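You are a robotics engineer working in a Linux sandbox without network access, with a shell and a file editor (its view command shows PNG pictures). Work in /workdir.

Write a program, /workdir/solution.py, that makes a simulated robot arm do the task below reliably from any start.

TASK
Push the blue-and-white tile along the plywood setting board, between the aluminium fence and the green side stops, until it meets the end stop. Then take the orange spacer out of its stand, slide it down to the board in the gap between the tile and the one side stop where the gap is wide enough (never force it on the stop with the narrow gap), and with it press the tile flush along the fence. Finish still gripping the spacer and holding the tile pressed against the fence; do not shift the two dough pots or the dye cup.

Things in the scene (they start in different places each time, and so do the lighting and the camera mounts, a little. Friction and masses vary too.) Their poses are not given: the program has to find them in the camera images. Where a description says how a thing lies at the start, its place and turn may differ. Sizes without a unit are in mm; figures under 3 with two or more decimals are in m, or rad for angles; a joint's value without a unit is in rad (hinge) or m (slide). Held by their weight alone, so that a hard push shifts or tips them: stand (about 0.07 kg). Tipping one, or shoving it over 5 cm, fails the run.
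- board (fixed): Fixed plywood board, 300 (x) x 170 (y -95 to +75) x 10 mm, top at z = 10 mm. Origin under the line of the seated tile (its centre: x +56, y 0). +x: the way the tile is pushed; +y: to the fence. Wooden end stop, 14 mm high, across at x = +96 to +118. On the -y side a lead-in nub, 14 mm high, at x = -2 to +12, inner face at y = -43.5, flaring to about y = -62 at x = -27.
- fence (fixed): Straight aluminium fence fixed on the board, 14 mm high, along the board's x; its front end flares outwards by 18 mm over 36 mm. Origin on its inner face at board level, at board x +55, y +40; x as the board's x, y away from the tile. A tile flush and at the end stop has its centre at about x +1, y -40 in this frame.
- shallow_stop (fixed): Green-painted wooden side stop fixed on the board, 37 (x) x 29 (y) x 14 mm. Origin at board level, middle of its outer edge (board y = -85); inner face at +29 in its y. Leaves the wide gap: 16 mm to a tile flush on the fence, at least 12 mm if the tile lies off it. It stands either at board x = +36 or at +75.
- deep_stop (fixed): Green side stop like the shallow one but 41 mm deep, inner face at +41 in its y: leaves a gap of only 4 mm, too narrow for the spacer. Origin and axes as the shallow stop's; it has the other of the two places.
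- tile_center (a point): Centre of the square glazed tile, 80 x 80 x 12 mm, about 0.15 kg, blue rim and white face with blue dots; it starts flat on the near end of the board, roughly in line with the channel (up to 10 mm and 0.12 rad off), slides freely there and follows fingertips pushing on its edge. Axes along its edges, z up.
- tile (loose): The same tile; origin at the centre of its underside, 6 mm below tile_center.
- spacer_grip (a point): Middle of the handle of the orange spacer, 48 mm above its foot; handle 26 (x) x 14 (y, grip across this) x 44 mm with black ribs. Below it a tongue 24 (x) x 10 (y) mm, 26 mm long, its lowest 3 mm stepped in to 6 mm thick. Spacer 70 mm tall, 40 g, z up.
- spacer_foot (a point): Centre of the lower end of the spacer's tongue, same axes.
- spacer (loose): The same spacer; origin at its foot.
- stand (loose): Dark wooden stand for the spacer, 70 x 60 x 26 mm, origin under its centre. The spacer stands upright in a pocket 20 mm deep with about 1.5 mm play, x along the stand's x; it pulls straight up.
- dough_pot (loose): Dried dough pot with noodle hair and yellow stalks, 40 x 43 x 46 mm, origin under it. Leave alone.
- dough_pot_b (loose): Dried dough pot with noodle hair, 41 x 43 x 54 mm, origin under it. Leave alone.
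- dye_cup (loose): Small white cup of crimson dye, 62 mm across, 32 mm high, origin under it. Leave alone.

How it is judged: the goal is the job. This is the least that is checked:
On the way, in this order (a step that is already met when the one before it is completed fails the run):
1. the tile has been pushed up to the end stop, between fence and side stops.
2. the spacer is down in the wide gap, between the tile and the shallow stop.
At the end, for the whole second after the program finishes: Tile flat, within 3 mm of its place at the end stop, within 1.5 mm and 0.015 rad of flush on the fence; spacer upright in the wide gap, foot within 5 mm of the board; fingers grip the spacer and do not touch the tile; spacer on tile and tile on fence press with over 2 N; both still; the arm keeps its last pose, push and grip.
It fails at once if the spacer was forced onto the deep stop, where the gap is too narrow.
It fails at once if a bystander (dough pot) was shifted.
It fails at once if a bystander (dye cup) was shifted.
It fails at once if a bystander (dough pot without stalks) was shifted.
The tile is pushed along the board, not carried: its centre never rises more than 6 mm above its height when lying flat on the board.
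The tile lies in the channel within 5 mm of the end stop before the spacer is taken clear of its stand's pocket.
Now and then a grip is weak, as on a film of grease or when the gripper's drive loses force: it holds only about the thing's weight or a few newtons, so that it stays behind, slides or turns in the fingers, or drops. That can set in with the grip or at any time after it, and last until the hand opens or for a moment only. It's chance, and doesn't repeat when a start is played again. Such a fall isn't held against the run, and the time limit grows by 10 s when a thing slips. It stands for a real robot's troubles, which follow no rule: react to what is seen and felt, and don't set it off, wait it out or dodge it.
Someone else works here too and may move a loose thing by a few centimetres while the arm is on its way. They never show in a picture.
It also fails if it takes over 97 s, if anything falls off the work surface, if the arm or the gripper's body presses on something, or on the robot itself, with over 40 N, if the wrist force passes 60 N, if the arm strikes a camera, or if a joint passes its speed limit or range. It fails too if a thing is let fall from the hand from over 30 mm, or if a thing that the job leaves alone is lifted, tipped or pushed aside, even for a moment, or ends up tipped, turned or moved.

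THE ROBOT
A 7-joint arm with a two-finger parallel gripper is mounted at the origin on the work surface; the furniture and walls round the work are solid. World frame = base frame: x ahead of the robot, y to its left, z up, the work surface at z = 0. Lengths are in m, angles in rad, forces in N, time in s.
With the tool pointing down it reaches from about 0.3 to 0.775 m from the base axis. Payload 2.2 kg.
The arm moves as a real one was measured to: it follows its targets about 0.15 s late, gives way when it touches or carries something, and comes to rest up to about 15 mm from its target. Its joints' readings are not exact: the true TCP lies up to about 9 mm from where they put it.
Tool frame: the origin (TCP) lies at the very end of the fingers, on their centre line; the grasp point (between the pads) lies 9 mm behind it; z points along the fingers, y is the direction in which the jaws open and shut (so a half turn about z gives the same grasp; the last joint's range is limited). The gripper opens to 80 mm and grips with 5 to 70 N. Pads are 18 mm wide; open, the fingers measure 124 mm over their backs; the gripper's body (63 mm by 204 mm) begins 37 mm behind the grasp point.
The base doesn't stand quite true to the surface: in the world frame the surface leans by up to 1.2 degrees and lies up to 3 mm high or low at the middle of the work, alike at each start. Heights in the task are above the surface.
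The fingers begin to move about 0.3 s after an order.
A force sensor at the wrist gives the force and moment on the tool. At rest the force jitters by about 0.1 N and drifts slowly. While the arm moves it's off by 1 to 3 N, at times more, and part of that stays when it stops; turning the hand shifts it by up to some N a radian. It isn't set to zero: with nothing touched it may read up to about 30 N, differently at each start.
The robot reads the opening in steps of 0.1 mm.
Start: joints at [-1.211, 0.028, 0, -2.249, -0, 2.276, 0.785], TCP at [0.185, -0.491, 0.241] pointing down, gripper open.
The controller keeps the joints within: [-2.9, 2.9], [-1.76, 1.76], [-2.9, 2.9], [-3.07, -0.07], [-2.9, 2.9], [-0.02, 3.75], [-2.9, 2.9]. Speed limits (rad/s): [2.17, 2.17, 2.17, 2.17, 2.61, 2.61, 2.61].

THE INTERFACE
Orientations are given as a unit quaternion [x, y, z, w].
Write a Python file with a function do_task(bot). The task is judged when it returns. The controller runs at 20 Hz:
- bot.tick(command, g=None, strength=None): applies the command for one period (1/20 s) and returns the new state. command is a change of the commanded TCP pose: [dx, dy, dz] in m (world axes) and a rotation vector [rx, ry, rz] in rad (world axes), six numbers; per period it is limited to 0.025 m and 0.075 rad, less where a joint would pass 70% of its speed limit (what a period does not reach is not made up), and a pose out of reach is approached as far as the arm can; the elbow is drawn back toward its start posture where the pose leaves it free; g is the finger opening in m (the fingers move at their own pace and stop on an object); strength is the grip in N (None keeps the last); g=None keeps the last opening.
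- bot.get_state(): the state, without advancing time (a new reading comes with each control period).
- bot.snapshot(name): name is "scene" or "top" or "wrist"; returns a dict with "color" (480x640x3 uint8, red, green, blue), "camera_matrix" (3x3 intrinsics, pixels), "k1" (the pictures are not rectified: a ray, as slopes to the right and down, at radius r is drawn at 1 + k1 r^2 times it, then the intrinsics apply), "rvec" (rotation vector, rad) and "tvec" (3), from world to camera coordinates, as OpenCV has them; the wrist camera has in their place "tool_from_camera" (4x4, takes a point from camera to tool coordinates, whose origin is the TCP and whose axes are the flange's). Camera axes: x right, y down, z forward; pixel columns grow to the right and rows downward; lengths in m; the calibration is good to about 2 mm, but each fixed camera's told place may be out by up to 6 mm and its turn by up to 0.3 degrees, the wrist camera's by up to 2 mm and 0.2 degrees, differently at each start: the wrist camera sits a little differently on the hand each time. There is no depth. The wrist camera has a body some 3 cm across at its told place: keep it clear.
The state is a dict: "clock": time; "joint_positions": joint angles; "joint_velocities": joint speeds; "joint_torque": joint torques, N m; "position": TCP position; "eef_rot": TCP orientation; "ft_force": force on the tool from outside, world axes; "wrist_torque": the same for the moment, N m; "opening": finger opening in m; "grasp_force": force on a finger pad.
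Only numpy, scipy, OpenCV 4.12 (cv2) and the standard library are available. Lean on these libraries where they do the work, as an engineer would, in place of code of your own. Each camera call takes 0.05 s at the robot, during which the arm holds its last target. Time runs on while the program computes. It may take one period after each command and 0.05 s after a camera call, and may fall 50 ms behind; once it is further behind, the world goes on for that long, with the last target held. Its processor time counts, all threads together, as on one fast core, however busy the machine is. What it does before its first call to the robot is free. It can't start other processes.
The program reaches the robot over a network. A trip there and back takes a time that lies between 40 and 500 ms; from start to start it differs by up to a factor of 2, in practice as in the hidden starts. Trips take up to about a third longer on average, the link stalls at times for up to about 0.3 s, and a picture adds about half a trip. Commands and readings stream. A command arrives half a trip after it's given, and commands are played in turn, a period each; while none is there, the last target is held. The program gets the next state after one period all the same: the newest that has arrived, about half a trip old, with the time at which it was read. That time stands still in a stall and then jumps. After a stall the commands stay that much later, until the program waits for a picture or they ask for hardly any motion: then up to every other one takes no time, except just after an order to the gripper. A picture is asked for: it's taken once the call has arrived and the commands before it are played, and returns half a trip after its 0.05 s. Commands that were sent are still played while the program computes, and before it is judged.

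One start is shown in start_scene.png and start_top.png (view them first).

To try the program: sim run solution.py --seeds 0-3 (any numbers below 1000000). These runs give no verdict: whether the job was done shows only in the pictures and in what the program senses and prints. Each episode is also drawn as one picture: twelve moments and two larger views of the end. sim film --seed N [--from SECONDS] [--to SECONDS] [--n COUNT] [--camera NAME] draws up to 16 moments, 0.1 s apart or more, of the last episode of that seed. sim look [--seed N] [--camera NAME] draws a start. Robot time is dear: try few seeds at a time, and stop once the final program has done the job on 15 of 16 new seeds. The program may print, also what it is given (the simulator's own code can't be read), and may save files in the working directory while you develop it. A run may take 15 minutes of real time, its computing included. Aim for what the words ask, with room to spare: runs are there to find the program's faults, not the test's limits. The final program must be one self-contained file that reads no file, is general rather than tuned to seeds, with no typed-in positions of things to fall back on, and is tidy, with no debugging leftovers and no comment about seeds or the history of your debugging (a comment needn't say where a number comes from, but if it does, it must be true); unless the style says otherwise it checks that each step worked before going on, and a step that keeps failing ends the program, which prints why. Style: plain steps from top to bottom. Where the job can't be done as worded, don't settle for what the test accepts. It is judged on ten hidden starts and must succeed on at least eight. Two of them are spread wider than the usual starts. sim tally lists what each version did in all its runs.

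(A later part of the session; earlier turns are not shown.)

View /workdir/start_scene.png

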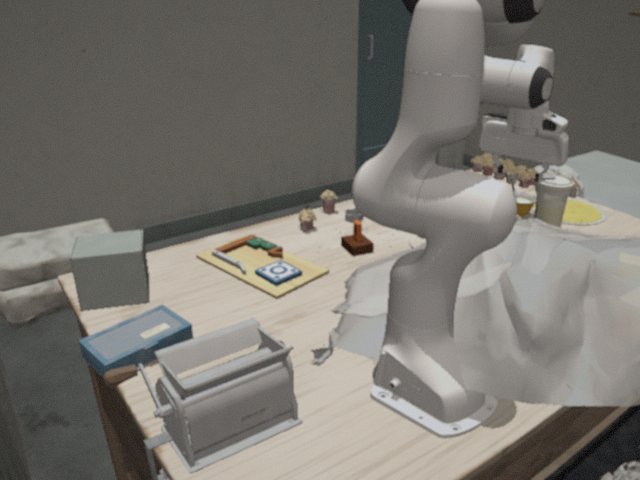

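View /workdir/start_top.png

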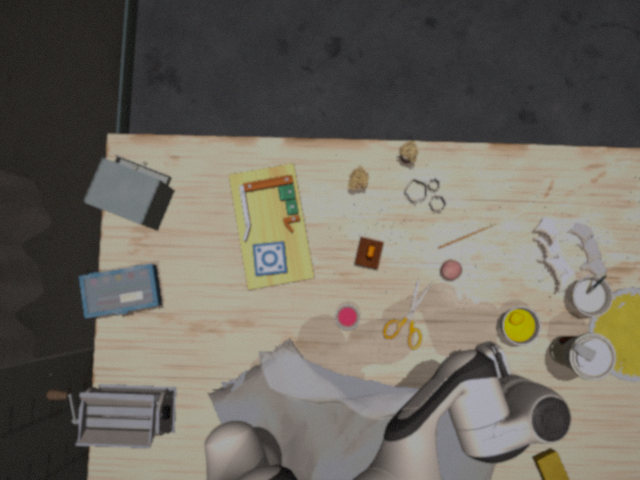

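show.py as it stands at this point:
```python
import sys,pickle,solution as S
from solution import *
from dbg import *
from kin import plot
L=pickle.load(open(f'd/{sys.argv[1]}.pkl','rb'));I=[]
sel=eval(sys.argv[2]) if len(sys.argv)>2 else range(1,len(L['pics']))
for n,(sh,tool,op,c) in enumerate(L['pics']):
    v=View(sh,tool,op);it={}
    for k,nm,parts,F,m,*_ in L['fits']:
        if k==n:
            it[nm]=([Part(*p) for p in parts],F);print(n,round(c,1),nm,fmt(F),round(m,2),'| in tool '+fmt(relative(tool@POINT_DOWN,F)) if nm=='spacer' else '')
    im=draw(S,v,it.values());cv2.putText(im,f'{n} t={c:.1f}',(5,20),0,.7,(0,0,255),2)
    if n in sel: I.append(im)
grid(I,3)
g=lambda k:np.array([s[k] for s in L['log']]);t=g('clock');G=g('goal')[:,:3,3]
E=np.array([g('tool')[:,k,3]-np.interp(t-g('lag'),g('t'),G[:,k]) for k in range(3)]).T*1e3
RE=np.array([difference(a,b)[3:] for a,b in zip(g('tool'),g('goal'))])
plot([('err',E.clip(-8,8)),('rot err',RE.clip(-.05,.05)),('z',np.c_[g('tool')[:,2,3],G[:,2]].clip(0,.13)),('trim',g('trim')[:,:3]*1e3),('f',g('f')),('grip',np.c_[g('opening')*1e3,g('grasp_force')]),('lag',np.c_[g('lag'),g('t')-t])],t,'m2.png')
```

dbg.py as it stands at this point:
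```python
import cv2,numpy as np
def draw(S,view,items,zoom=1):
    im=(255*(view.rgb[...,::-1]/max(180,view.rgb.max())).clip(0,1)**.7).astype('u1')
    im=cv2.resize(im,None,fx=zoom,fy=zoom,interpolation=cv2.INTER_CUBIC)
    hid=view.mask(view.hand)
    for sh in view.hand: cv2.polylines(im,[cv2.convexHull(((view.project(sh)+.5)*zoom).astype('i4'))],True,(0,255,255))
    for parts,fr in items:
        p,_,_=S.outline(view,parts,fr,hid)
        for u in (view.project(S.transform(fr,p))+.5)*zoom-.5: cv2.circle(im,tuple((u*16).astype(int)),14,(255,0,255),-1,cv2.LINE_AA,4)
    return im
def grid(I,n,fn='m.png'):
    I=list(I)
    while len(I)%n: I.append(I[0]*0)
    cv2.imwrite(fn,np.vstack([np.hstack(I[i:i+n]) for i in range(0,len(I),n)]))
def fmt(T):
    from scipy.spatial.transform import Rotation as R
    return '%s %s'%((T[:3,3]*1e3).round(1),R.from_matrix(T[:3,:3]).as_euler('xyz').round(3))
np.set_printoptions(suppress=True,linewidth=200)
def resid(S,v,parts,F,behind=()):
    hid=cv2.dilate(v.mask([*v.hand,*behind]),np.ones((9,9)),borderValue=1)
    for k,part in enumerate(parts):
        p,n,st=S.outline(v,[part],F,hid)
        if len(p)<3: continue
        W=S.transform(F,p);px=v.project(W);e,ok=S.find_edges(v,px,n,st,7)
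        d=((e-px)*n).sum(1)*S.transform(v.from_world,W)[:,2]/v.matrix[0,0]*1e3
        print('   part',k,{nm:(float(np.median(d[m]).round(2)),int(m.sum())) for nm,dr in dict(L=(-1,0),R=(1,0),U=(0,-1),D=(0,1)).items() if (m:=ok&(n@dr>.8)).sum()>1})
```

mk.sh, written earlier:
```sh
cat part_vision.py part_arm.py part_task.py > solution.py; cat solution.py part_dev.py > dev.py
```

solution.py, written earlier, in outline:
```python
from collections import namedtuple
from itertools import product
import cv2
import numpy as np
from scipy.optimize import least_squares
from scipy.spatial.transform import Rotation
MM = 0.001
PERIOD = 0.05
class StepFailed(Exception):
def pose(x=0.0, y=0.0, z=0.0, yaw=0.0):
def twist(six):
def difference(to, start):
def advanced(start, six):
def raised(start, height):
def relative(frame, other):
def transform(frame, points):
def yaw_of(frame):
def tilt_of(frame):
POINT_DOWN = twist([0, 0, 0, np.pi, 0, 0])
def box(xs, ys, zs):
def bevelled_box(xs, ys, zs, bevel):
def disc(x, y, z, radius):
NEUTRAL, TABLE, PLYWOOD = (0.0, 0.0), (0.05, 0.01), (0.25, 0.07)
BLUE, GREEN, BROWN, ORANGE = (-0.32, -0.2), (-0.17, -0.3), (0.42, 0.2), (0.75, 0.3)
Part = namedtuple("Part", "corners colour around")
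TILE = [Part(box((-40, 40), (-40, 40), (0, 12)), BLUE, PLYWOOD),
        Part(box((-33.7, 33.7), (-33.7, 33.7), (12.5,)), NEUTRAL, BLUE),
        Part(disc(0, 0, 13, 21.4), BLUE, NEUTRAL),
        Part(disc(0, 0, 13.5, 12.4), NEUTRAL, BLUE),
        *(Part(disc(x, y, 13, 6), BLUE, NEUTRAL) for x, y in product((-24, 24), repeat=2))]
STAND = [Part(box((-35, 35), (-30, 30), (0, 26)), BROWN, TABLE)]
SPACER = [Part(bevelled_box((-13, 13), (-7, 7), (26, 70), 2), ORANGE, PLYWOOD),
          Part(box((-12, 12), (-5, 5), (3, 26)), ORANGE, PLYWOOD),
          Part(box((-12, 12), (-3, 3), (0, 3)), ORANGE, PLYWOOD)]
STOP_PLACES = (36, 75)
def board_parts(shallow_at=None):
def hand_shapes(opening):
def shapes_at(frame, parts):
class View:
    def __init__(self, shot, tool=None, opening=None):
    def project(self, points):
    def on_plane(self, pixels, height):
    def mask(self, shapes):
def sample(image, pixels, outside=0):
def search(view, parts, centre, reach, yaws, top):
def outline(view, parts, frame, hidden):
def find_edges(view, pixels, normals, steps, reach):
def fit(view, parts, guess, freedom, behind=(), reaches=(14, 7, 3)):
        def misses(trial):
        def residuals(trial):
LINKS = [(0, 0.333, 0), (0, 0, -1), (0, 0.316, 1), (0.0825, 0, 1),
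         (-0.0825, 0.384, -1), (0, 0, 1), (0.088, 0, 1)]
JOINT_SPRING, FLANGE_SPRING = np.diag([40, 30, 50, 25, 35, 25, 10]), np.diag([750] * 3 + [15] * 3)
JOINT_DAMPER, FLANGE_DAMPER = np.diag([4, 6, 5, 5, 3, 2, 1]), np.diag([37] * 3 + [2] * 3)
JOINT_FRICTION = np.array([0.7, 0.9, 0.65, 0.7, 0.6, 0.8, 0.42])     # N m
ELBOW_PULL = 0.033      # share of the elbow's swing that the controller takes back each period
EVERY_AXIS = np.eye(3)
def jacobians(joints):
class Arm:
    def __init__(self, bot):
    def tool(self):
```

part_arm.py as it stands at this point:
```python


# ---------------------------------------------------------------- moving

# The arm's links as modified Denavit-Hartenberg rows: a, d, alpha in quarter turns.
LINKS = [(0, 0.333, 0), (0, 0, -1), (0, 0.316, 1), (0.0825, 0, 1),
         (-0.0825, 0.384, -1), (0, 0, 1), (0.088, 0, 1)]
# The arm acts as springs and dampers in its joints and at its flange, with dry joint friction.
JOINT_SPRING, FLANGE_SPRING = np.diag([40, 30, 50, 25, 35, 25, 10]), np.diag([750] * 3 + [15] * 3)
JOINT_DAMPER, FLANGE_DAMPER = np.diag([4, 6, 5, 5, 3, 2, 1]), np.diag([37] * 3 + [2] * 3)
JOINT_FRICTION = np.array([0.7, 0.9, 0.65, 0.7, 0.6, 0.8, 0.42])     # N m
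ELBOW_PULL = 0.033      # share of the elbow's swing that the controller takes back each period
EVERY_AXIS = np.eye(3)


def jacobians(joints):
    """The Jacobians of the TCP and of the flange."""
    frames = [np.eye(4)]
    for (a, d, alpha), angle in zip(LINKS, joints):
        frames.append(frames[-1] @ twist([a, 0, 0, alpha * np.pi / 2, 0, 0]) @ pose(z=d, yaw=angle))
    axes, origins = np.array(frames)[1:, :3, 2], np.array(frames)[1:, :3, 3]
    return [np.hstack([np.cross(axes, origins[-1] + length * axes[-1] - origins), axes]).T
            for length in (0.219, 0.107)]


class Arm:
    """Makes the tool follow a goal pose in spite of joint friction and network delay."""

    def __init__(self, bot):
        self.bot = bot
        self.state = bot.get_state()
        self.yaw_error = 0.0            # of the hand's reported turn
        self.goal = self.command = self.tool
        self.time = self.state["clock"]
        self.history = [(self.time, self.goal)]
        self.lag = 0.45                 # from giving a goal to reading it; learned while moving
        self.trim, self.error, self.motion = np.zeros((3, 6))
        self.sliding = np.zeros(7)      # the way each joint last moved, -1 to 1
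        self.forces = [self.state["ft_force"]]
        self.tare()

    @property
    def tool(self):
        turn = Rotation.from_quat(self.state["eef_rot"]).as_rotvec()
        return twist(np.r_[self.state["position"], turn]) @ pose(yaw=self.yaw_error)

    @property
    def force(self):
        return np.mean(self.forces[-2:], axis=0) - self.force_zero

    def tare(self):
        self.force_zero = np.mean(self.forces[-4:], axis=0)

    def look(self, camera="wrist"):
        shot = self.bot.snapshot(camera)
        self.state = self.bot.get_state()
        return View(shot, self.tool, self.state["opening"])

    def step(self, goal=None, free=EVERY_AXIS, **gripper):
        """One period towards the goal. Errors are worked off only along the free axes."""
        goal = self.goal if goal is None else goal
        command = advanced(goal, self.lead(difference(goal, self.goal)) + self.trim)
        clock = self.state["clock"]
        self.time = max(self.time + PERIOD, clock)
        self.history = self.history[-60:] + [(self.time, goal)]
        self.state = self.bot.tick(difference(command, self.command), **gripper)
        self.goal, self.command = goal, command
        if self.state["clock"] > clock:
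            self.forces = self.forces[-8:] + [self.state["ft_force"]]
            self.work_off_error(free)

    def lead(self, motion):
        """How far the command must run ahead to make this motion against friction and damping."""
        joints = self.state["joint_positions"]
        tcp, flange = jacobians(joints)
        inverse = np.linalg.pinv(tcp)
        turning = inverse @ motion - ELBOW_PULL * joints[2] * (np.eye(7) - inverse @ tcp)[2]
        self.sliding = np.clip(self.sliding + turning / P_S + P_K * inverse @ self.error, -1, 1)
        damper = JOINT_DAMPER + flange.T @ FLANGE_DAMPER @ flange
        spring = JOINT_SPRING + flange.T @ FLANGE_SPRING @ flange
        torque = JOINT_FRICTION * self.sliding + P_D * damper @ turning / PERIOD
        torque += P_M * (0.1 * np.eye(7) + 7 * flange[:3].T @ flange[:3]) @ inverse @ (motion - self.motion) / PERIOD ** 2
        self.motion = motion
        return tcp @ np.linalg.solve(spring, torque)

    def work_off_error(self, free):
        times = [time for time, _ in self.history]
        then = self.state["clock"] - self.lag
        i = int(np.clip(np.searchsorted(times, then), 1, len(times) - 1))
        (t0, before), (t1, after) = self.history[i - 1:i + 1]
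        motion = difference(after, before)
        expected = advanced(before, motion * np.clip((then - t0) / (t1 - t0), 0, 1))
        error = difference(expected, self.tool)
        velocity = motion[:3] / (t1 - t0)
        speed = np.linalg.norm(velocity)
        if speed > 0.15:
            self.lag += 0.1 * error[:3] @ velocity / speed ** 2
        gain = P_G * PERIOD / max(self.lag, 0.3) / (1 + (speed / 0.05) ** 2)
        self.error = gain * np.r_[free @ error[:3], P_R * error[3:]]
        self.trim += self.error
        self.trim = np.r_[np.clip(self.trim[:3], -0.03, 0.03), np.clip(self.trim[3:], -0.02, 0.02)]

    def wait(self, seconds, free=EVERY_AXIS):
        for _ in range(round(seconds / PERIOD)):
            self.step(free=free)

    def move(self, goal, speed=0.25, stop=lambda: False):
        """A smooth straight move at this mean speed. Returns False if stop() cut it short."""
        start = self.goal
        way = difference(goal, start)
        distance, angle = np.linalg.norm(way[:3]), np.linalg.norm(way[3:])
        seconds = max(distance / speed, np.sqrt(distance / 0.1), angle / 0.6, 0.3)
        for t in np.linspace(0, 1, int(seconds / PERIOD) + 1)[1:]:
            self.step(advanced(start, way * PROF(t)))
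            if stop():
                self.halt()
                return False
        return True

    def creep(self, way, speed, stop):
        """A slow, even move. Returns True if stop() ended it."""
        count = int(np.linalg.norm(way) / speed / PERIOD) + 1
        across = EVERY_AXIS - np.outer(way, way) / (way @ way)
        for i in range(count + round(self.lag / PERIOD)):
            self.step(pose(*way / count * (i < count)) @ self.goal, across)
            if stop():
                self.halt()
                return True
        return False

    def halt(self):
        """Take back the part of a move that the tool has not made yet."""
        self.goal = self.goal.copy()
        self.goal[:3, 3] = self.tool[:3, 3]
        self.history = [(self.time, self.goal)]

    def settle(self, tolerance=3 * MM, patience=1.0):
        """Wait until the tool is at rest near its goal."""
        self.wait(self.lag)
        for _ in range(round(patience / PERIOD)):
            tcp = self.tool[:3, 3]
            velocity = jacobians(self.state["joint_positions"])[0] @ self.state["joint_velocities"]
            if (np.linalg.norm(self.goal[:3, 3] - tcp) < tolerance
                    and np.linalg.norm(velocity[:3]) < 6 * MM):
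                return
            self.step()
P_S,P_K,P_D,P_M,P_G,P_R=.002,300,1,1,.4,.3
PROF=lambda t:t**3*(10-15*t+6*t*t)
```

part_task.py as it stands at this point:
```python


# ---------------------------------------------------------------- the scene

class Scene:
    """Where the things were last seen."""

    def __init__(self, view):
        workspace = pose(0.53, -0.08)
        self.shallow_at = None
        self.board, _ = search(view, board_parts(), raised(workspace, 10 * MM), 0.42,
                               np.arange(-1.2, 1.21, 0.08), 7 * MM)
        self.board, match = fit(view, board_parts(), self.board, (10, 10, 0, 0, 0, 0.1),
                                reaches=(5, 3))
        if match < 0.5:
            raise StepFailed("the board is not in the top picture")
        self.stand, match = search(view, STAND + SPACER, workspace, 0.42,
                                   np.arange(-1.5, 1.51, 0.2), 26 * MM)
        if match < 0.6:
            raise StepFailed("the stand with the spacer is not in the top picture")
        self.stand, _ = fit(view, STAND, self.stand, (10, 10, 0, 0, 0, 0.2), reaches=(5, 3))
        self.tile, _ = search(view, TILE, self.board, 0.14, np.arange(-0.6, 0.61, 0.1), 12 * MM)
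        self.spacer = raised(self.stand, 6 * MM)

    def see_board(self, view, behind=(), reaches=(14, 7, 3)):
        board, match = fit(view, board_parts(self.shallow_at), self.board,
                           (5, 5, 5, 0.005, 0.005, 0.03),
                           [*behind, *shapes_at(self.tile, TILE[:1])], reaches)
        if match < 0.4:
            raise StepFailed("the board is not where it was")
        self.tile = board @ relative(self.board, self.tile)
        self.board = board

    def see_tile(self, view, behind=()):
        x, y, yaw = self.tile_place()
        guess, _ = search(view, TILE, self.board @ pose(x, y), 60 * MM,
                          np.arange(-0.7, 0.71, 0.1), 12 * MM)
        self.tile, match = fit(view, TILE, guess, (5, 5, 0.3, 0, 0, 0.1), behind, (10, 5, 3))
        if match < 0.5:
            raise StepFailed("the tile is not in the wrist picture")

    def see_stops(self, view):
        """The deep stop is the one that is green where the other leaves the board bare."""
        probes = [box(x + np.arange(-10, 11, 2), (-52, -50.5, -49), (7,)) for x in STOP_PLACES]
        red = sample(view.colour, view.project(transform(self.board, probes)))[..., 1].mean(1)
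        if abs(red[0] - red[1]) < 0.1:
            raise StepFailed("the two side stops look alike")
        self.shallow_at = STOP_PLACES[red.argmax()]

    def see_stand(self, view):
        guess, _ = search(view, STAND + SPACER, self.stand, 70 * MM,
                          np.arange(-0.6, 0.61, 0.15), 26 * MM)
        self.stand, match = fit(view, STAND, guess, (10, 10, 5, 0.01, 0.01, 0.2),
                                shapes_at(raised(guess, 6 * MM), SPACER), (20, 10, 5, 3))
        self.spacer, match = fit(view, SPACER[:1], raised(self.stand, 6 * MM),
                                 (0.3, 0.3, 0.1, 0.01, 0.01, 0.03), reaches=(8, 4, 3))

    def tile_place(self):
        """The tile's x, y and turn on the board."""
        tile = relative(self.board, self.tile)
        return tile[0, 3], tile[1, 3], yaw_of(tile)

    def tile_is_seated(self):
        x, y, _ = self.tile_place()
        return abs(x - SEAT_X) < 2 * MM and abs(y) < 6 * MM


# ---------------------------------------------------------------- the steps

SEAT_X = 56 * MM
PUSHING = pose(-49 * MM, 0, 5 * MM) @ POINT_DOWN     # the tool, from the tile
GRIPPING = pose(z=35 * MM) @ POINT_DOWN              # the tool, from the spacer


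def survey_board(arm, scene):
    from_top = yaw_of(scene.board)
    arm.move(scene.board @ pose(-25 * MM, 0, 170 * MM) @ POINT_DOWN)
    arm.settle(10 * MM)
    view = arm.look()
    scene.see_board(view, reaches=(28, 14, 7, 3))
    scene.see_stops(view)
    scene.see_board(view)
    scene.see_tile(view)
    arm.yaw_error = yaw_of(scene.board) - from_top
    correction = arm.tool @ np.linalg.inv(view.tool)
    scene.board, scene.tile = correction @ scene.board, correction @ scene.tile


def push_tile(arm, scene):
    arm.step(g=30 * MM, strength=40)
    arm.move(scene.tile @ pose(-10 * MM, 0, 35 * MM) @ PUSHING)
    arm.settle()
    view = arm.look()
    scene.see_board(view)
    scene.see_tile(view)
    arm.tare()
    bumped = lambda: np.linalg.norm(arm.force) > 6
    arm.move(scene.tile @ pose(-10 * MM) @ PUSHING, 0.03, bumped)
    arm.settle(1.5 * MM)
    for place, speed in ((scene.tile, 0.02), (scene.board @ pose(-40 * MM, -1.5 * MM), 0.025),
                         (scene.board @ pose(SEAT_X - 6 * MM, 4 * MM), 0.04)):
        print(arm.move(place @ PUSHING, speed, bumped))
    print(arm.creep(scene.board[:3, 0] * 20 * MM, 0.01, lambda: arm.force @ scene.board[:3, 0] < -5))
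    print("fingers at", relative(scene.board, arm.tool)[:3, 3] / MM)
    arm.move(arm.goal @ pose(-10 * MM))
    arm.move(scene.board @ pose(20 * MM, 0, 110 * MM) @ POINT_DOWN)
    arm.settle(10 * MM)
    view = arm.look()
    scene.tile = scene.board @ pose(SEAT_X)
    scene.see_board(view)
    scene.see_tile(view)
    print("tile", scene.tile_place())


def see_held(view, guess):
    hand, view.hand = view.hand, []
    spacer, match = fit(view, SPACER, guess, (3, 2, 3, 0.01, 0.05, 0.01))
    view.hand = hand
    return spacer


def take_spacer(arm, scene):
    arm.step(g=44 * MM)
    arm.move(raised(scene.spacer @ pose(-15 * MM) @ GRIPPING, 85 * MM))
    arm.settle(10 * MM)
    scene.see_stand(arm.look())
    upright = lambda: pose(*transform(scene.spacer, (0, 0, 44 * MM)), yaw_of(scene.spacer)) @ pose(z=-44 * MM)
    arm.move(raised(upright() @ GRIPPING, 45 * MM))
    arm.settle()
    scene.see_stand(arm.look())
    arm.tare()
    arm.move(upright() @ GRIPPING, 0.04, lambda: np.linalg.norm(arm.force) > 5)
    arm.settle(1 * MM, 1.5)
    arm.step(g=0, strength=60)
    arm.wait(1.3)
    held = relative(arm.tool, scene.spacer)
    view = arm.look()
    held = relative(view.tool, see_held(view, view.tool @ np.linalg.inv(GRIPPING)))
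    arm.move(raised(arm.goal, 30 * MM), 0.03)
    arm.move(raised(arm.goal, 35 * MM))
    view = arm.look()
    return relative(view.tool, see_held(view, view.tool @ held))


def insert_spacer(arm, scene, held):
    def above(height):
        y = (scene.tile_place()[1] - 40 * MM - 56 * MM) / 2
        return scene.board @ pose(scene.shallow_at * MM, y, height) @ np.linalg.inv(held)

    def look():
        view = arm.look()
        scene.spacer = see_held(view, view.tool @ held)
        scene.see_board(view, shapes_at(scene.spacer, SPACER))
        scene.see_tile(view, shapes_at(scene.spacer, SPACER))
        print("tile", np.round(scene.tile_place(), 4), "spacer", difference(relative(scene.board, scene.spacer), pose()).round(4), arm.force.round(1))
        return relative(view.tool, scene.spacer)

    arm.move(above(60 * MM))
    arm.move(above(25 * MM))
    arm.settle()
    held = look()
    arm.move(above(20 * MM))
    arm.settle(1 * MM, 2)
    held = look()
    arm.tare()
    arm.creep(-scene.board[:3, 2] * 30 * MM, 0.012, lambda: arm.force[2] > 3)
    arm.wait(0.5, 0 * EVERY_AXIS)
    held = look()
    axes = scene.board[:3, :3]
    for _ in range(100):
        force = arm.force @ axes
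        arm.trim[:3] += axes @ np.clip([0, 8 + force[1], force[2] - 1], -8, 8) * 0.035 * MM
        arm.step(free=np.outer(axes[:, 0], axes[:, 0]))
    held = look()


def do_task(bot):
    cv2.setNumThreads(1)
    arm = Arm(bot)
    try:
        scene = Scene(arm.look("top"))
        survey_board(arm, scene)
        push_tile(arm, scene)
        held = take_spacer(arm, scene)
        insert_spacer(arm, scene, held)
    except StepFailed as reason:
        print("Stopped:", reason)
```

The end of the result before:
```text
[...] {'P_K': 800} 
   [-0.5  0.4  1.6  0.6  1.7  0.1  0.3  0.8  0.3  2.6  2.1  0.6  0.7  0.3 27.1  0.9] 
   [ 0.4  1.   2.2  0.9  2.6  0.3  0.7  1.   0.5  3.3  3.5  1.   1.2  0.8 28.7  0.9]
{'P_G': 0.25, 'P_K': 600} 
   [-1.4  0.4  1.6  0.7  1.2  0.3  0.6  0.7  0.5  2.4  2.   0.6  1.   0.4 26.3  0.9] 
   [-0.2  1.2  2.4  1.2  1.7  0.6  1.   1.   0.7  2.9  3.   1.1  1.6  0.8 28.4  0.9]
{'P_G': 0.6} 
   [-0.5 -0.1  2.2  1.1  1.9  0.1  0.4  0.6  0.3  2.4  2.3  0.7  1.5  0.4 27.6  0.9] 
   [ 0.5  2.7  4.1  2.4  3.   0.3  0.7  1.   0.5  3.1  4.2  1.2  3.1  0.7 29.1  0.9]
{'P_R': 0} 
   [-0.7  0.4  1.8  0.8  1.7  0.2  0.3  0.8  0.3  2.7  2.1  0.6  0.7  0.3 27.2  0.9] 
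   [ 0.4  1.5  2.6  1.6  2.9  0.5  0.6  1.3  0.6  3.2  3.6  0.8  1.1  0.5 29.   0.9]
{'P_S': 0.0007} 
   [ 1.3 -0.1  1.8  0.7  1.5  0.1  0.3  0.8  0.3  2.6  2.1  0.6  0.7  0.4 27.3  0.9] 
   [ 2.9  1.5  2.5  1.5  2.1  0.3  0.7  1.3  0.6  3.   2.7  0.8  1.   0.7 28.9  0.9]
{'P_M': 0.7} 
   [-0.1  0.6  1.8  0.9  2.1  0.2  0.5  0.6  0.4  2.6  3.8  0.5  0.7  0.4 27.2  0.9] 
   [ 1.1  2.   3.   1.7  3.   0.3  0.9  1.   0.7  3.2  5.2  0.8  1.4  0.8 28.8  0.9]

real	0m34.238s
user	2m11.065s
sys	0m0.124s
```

```bash
cd /workdir; python3 - <<'E'
s=open('part_arm.py').read()
s=s[:s.index("P_S,P_K,P_D")]
s=s.replace("turning / P_S + P_K * inverse @ self.error","(turning + inverse @ self.error) / 0.0013").replace("P_D * ","").replace("P_G","0.3").replace("P_R","0.3").replace("PROF(t)","t ** 3 * (10 - 15 * t + 6 * t * t)")
s=s.replace("        torque += P_M * (0.1 * np.eye(7) + 7 * flange[:3].T @ flange[:3]) @ inverse @ (motion - self.motion) / PERIOD ** 2\n","        torque += inertia @ inverse @ np.clip((motion - self.motion) / PERIOD ** 2, -1.5, 1.5)\n")
s=s.replace("        torque = JOINT_F","        inertia = 0.1 * np.eye(7) + 7 * flange[:3].T @ flange[:3]\n        torque = JOINT_F")
s=s.replace("+ self.trim)\n","+ self.trim)\n        change = difference(command, self.command)\n        change /= max(1, np.linalg.norm(change[:3]) / 0.0245, np.linalg.norm(change[3:]) / 0.07)\n")
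s=s.replace("self.bot.tick(difference(command, self.command), **gripper)","self.bot.tick(change, **gripper)").replace("self.command = goal, command","self.command = goal, advanced(self.command, change)").replace("self.lag = 0.45","self.lag = 0.35").replace("speed=0.25","speed=0.23")
open('part_arm.py','w').write(s)
s=open('part_task.py').read().replace("0, 5 * MM) @ POINT","0, 6 * MM) @ POINT");open('part_task.py','w').write(s)
E
sh mk.sh; sim run dev.py --seeds 1 | tee out.txt; python3 show.py $(grep -o 'LOG r[0-9]*' out.txt | cut -c5-)
```

View /workdir/m.png

View /workdir/m2.png

```text
seed 1: ran (45.63 s, 1.32 s of it while the program computed)
  peaks (forces smoothed over 0.04 s; joint_speed as a share of its limit): {'wrist_N': 8.13, 'joint_speed': 0.44}
  printed:
    True
    True
    True
    True
    fingers at [7.76562933 3.65403666 6.095319  ]
    tile (0.05585119928368609, -0.0006510974136883663, -0.0006329891619200628)
    tile [ 0.0557 -0.0005 -0.0014] spacer [ 0.0397 -0.049   0.0247  0.0094  0.0014  0.0063] [ 0.2 -0.2 -0.5]
    tile [ 0.0558 -0.0006 -0.0008] spacer [ 0.0363 -0.0485  0.0195  0.0004  0.0024  0.0021] [ 0.  -0.3 -0.5]
    tile [ 0.0557 -0.0007 -0.002 ] spacer [ 0.0375 -0.0483 -0.0009  0.0017 -0.0045  0.0024] [0.1 0.1 0.3]
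    tile [ 0.0556 -0.0001 -0.0017] spacer [ 0.0369 -0.0458 -0.0016 -0.0102 -0.0065  0.0077] [ 2.6 -6.6  0.8]
    LOG r1581745 lag 0.42 yawerr 0.023
seed 1 drawn, picture: /workdir/pics/film_4_1.png
1 run
0 0.3 board [547.2 120.9  10. ] [0.    0.    0.224] 0.93 
0 0.3 stand [ 505.  -206.8    0. ] [0.    0.    0.666] 1.0 
1 5.0 board [560.  114.9  13.5] [-0.008  0.001  0.247] 0.91 
1 5.0 board [560.  114.9  13.4] [-0.01   0.002  0.247] 0.94 
1 5.0 tile [480.4  88.6  13.1] [-0.01   0.002  0.308] 1.0 
2 7.3 board [558.  116.5  13.7] [-0.007  0.001  0.228] 1.0 
2 7.3 tile [478.5  91.8  13.2] [-0.007  0.002  0.287] 0.96 
3 17.3 board [559.3 114.7  12.4] [-0.008 -0.     0.226] 0.83 
3 17.3 tile [613.9 126.6  12.1] [-0.008 -0.     0.226] 0.98 
4 20.8 stand [ 514.8 -220.1    6.5] [-0.006  0.006  0.664] 1.0 
4 20.8 spacer [ 515.1 -219.9   12.4] [-0.019  0.019  0.673] 0.76 | in tool [  13.5  -13.5 -112.5] [-0.013  0.024  0.014]
5 23.2 stand [ 510.6 -222.4    6.7] [-0.006  0.008  0.663] 0.71 
5 23.2 spacer [ 510.9 -222.2   12.7] [-0.012  0.02   0.66 ] 0.51 | in tool [ -6.1   0.7 -79.4] [-0.013  0.022 -0.014]
6 27.3 spacer [ 512.3 -220.    10.1] [-0.012  0.04   0.66 ] 0.71 | in tool [  1.4   0.7 -37.8] [-0.01   0.042 -0.001]
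7 29.3 spacer [ 508.4 -218.7   75.3] [-0.003  0.046  0.658] 0.75 | in tool [  1.2   0.6 -37.8] [-0.011  0.043 -0.003]
8 32.6 spacer [607.9  76.1  37.6] [-0.004  0.001  0.232] 0.74 | in tool [  1.1   0.5 -37.6] [-0.012  0.048 -0.002]
8 32.6 board [558.3 114.6  12.2] [-0.013 -0.     0.226] 0.75 
8 32.6 tile [612.7 126.6  11.6] [-0.013 -0.     0.225] 1.0 
9 34.9 spacer [604.5  75.9  32.5] [-0.014  0.003  0.228] 0.79 | in tool [  1.1   0.6 -37.6] [-0.011  0.049 -0.002]
9 34.9 board [558.3 114.8  12.4] [-0.014  0.     0.226] 0.74 
9 34.9 tile [612.8 126.7  11.9] [-0.014  0.     0.225] 0.99 
10 38.5 spacer [605.4  76.4  12.1] [-0.012 -0.006  0.229] 0.79 | in tool [  1.7   0.6 -37.4] [-0.011  0.043 -0.001]
10 38.5 board [557.9 115.   12.3] [-0.014 -0.001  0.227] 0.72 
10 38.5 tile [612.4 126.9  12. ] [-0.014 -0.001  0.225] 0.97 
11 44.0 spacer [604.   79.1  11.2] [-0.024 -0.007  0.235] 0.74 | in tool [  1.2   0.2 -37.8] [-0.017  0.044 -0.003]
11 44.0 board [557.7 115.4  12.2] [-0.013 -0.     0.227] 0.73 
11 44.0 tile [611.9 127.9  11.8] [-0.013 -0.     0.226] 0.97
```

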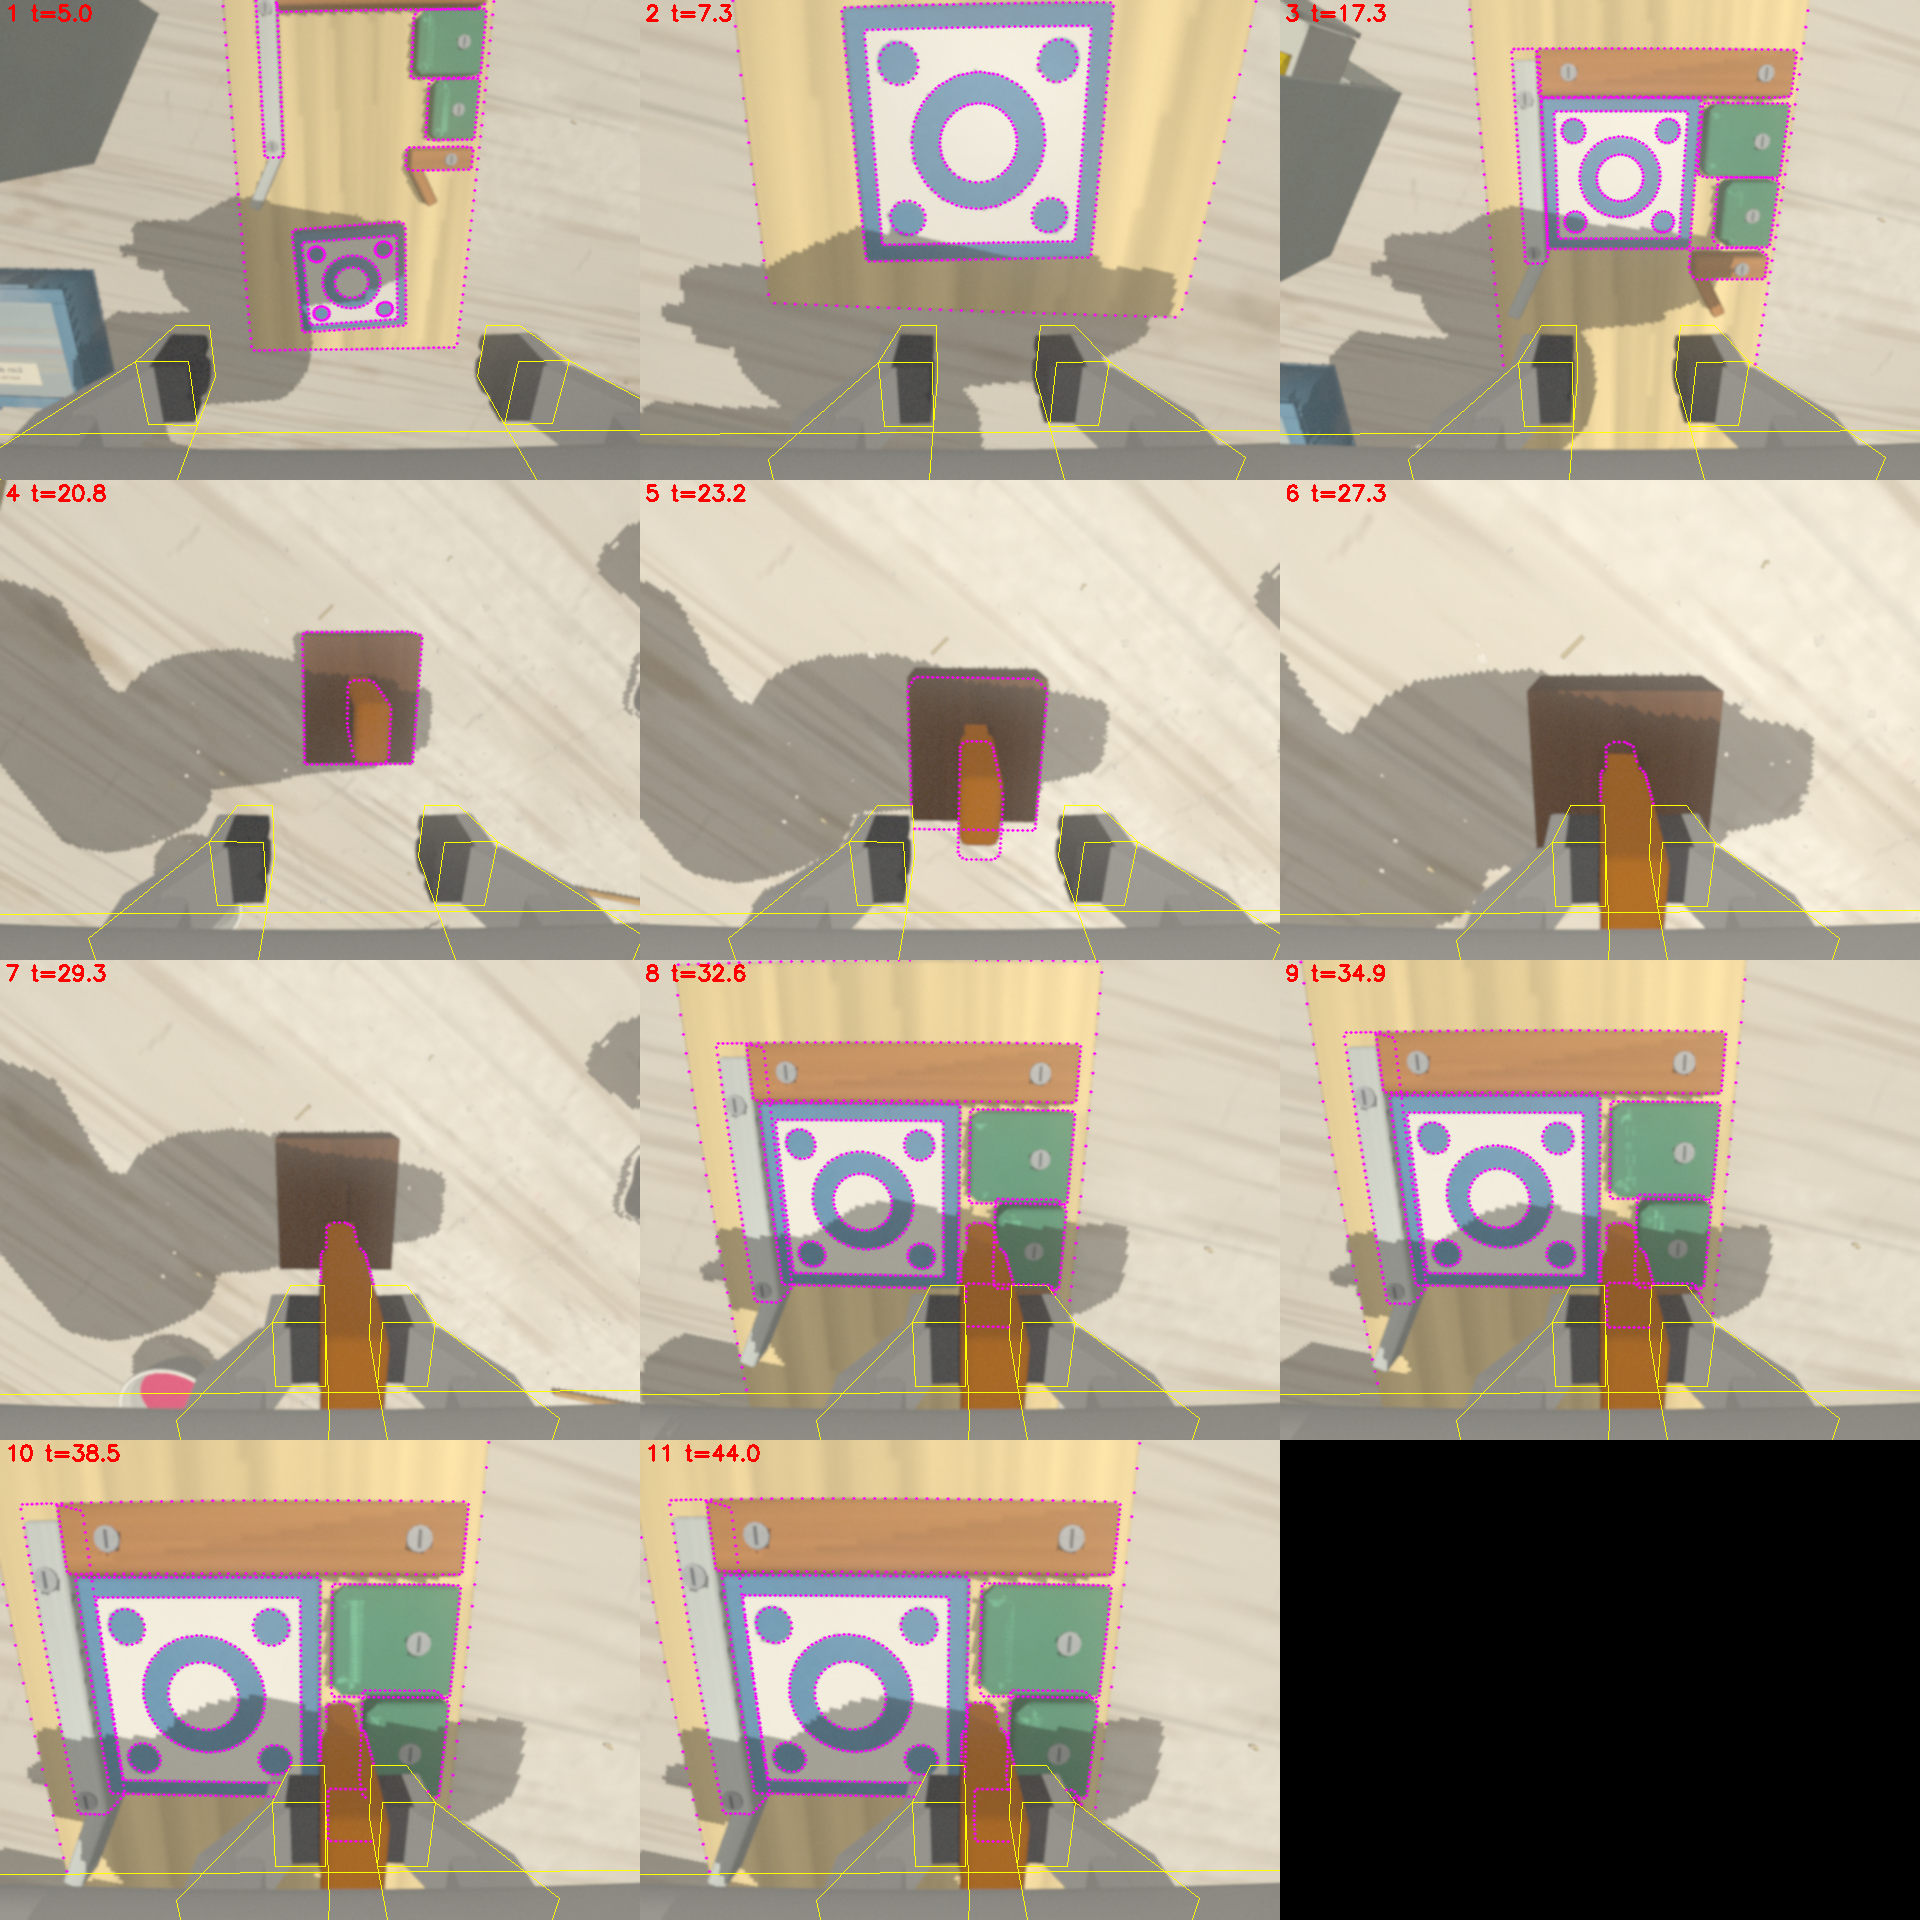

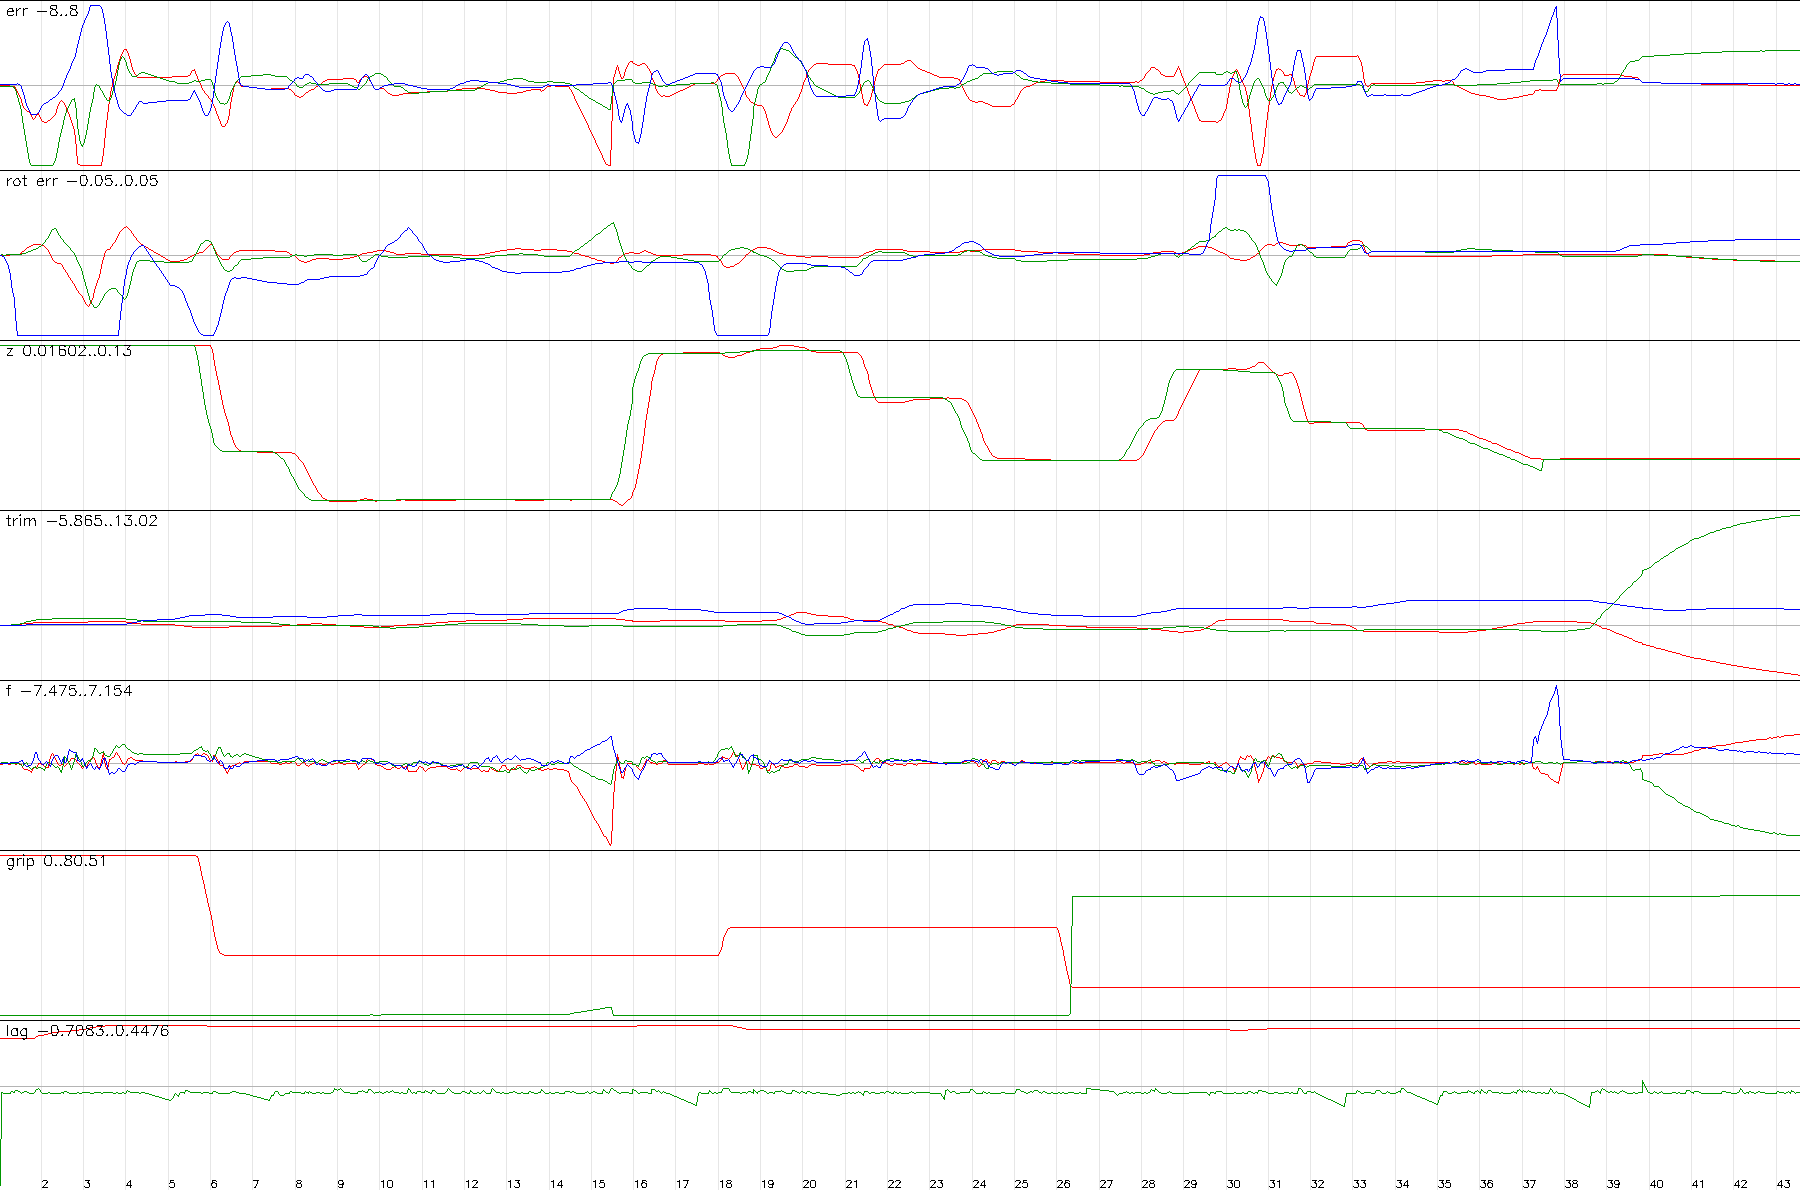

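```bash
cd /workdir; cat > t8.py <<'E'
import sys,pickle,solution as S
from solution import *
from dbg import *
L=pickle.load(open('d/r1581745.pkl','rb'));print(L['log'][-1]['opening'],L['log'][-1]['grasp_force'])
V={n:View(*L['pics'][n][:3]) for n in (4,5,7,10)}
F={n:[f[3] for f in L['fits'] if f[0]==n and f[1]=='spacer'][0] for n in V}
D=[f[3] for f in L['fits'] if f[0]==4 and f[1]=='stand'][0]
D5,m=fit(V[5],STAND,D,(10,10,5,.01,.01,.2),shapes_at(raised(D,.006),SPACER));print(fmt(D),fmt(D5),m);F[5]=raised(D5,.006);F[4]=raised(D,.006)
for n in (7,10): V[n].hand=V[n].hand[:1];F[n]=V[n].tool@np.linalg.inv(GRIPPING)
for bev in (0,1,1.5,2,3):
    P=[Part(bevelled_box((-13,13),(-7,7),(26,70),bev),ORANGE,PLYWOOD)]+SPACER[1:];I=[]
    for n in V:
        X,m=fit(V[n],P if n>5 else P[:1],F[n],(3,2,3,.01,.05,.01));print(bev,n,fmt(relative(F[n],X)),round(m,2))
        c=V[n].project(transform(X,(0,0,.045))).astype(int)*4;I.append(draw(S,V[n],[(P,X)],4)[c[1]-520:c[1]+280,c[0]-240:c[0]+240])
    if bev==1.5: grid(I,4)
E
python3 t8.py
```

View /workdir/m.png

```text
0.013677000000000002 59.90441143512726
[ 514.8 -220.1    6.5] [-0.006  0.006  0.664] [ 514.5 -219.5    6.7] [-0.01   0.007  0.663] 0.9587628865979382
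0 4 [ 2.3 -0.9 -5.7] [-0.01  -0.06   0.007] 0.6
0 5 [ 2.7  0.4 -4.6] [ 0.003 -0.071  0.004] 0.77
0 7 [ 1.2  0.7 -2.8] [-0.009  0.01  -0.001] 0.92
0 10 [ 1.5  0.7 -2.8] [-0.009  0.008  0.002] 0.95
1 4 [ 2.6 -0.5 -5. ] [-0.007 -0.059  0.007] 0.72
1 5 [ 1.4  0.4 -4.3] [ 0.004 -0.043  0.003] 0.78
1 7 [ 1.3  0.7 -2.7] [-0.01   0.026 -0.003] 0.92
1 10 [ 1.6  0.7 -2.6] [-0.009  0.025  0.001] 0.95
1.5 4 [ 2.7 -0.6 -4.2] [-0.009 -0.054  0.005] 0.7
1.5 5 [ 4.7  0.4 -3.6] [ 0.003 -0.091  0.002] 0.9
1.5 7 [ 1.3  0.6 -2.6] [-0.01   0.034 -0.002] 0.94
1.5 10 [ 1.6  0.7 -2.5] [-0.01   0.033  0.   ] 0.96
2 4 [ 2.7 -0.5 -3.3] [-0.011 -0.047  0.004] 0.67
2 5 [ 1.9  0.4 -3.6] [ 0.003 -0.043  0.001] 0.85
2 7 [ 1.3  0.6 -2.5] [-0.011  0.043 -0.002] 0.94
2 10 [ 1.5  0.6 -2.4] [-0.01   0.043  0.   ] 0.97
3 4 [ 2.6 -0.3 -1.8] [-0.01  -0.035  0.003] 0.76
3 5 [ 3.6  0.2 -1.8] [-0.002 -0.052  0.004] 0.85
3 7 [ 1.6  0.6 -2.4] [-0.011  0.056 -0.003] 1.0
3 10 [ 1.9  0.6 -2.4] [-0.01   0.055  0.   ] 0.97
```

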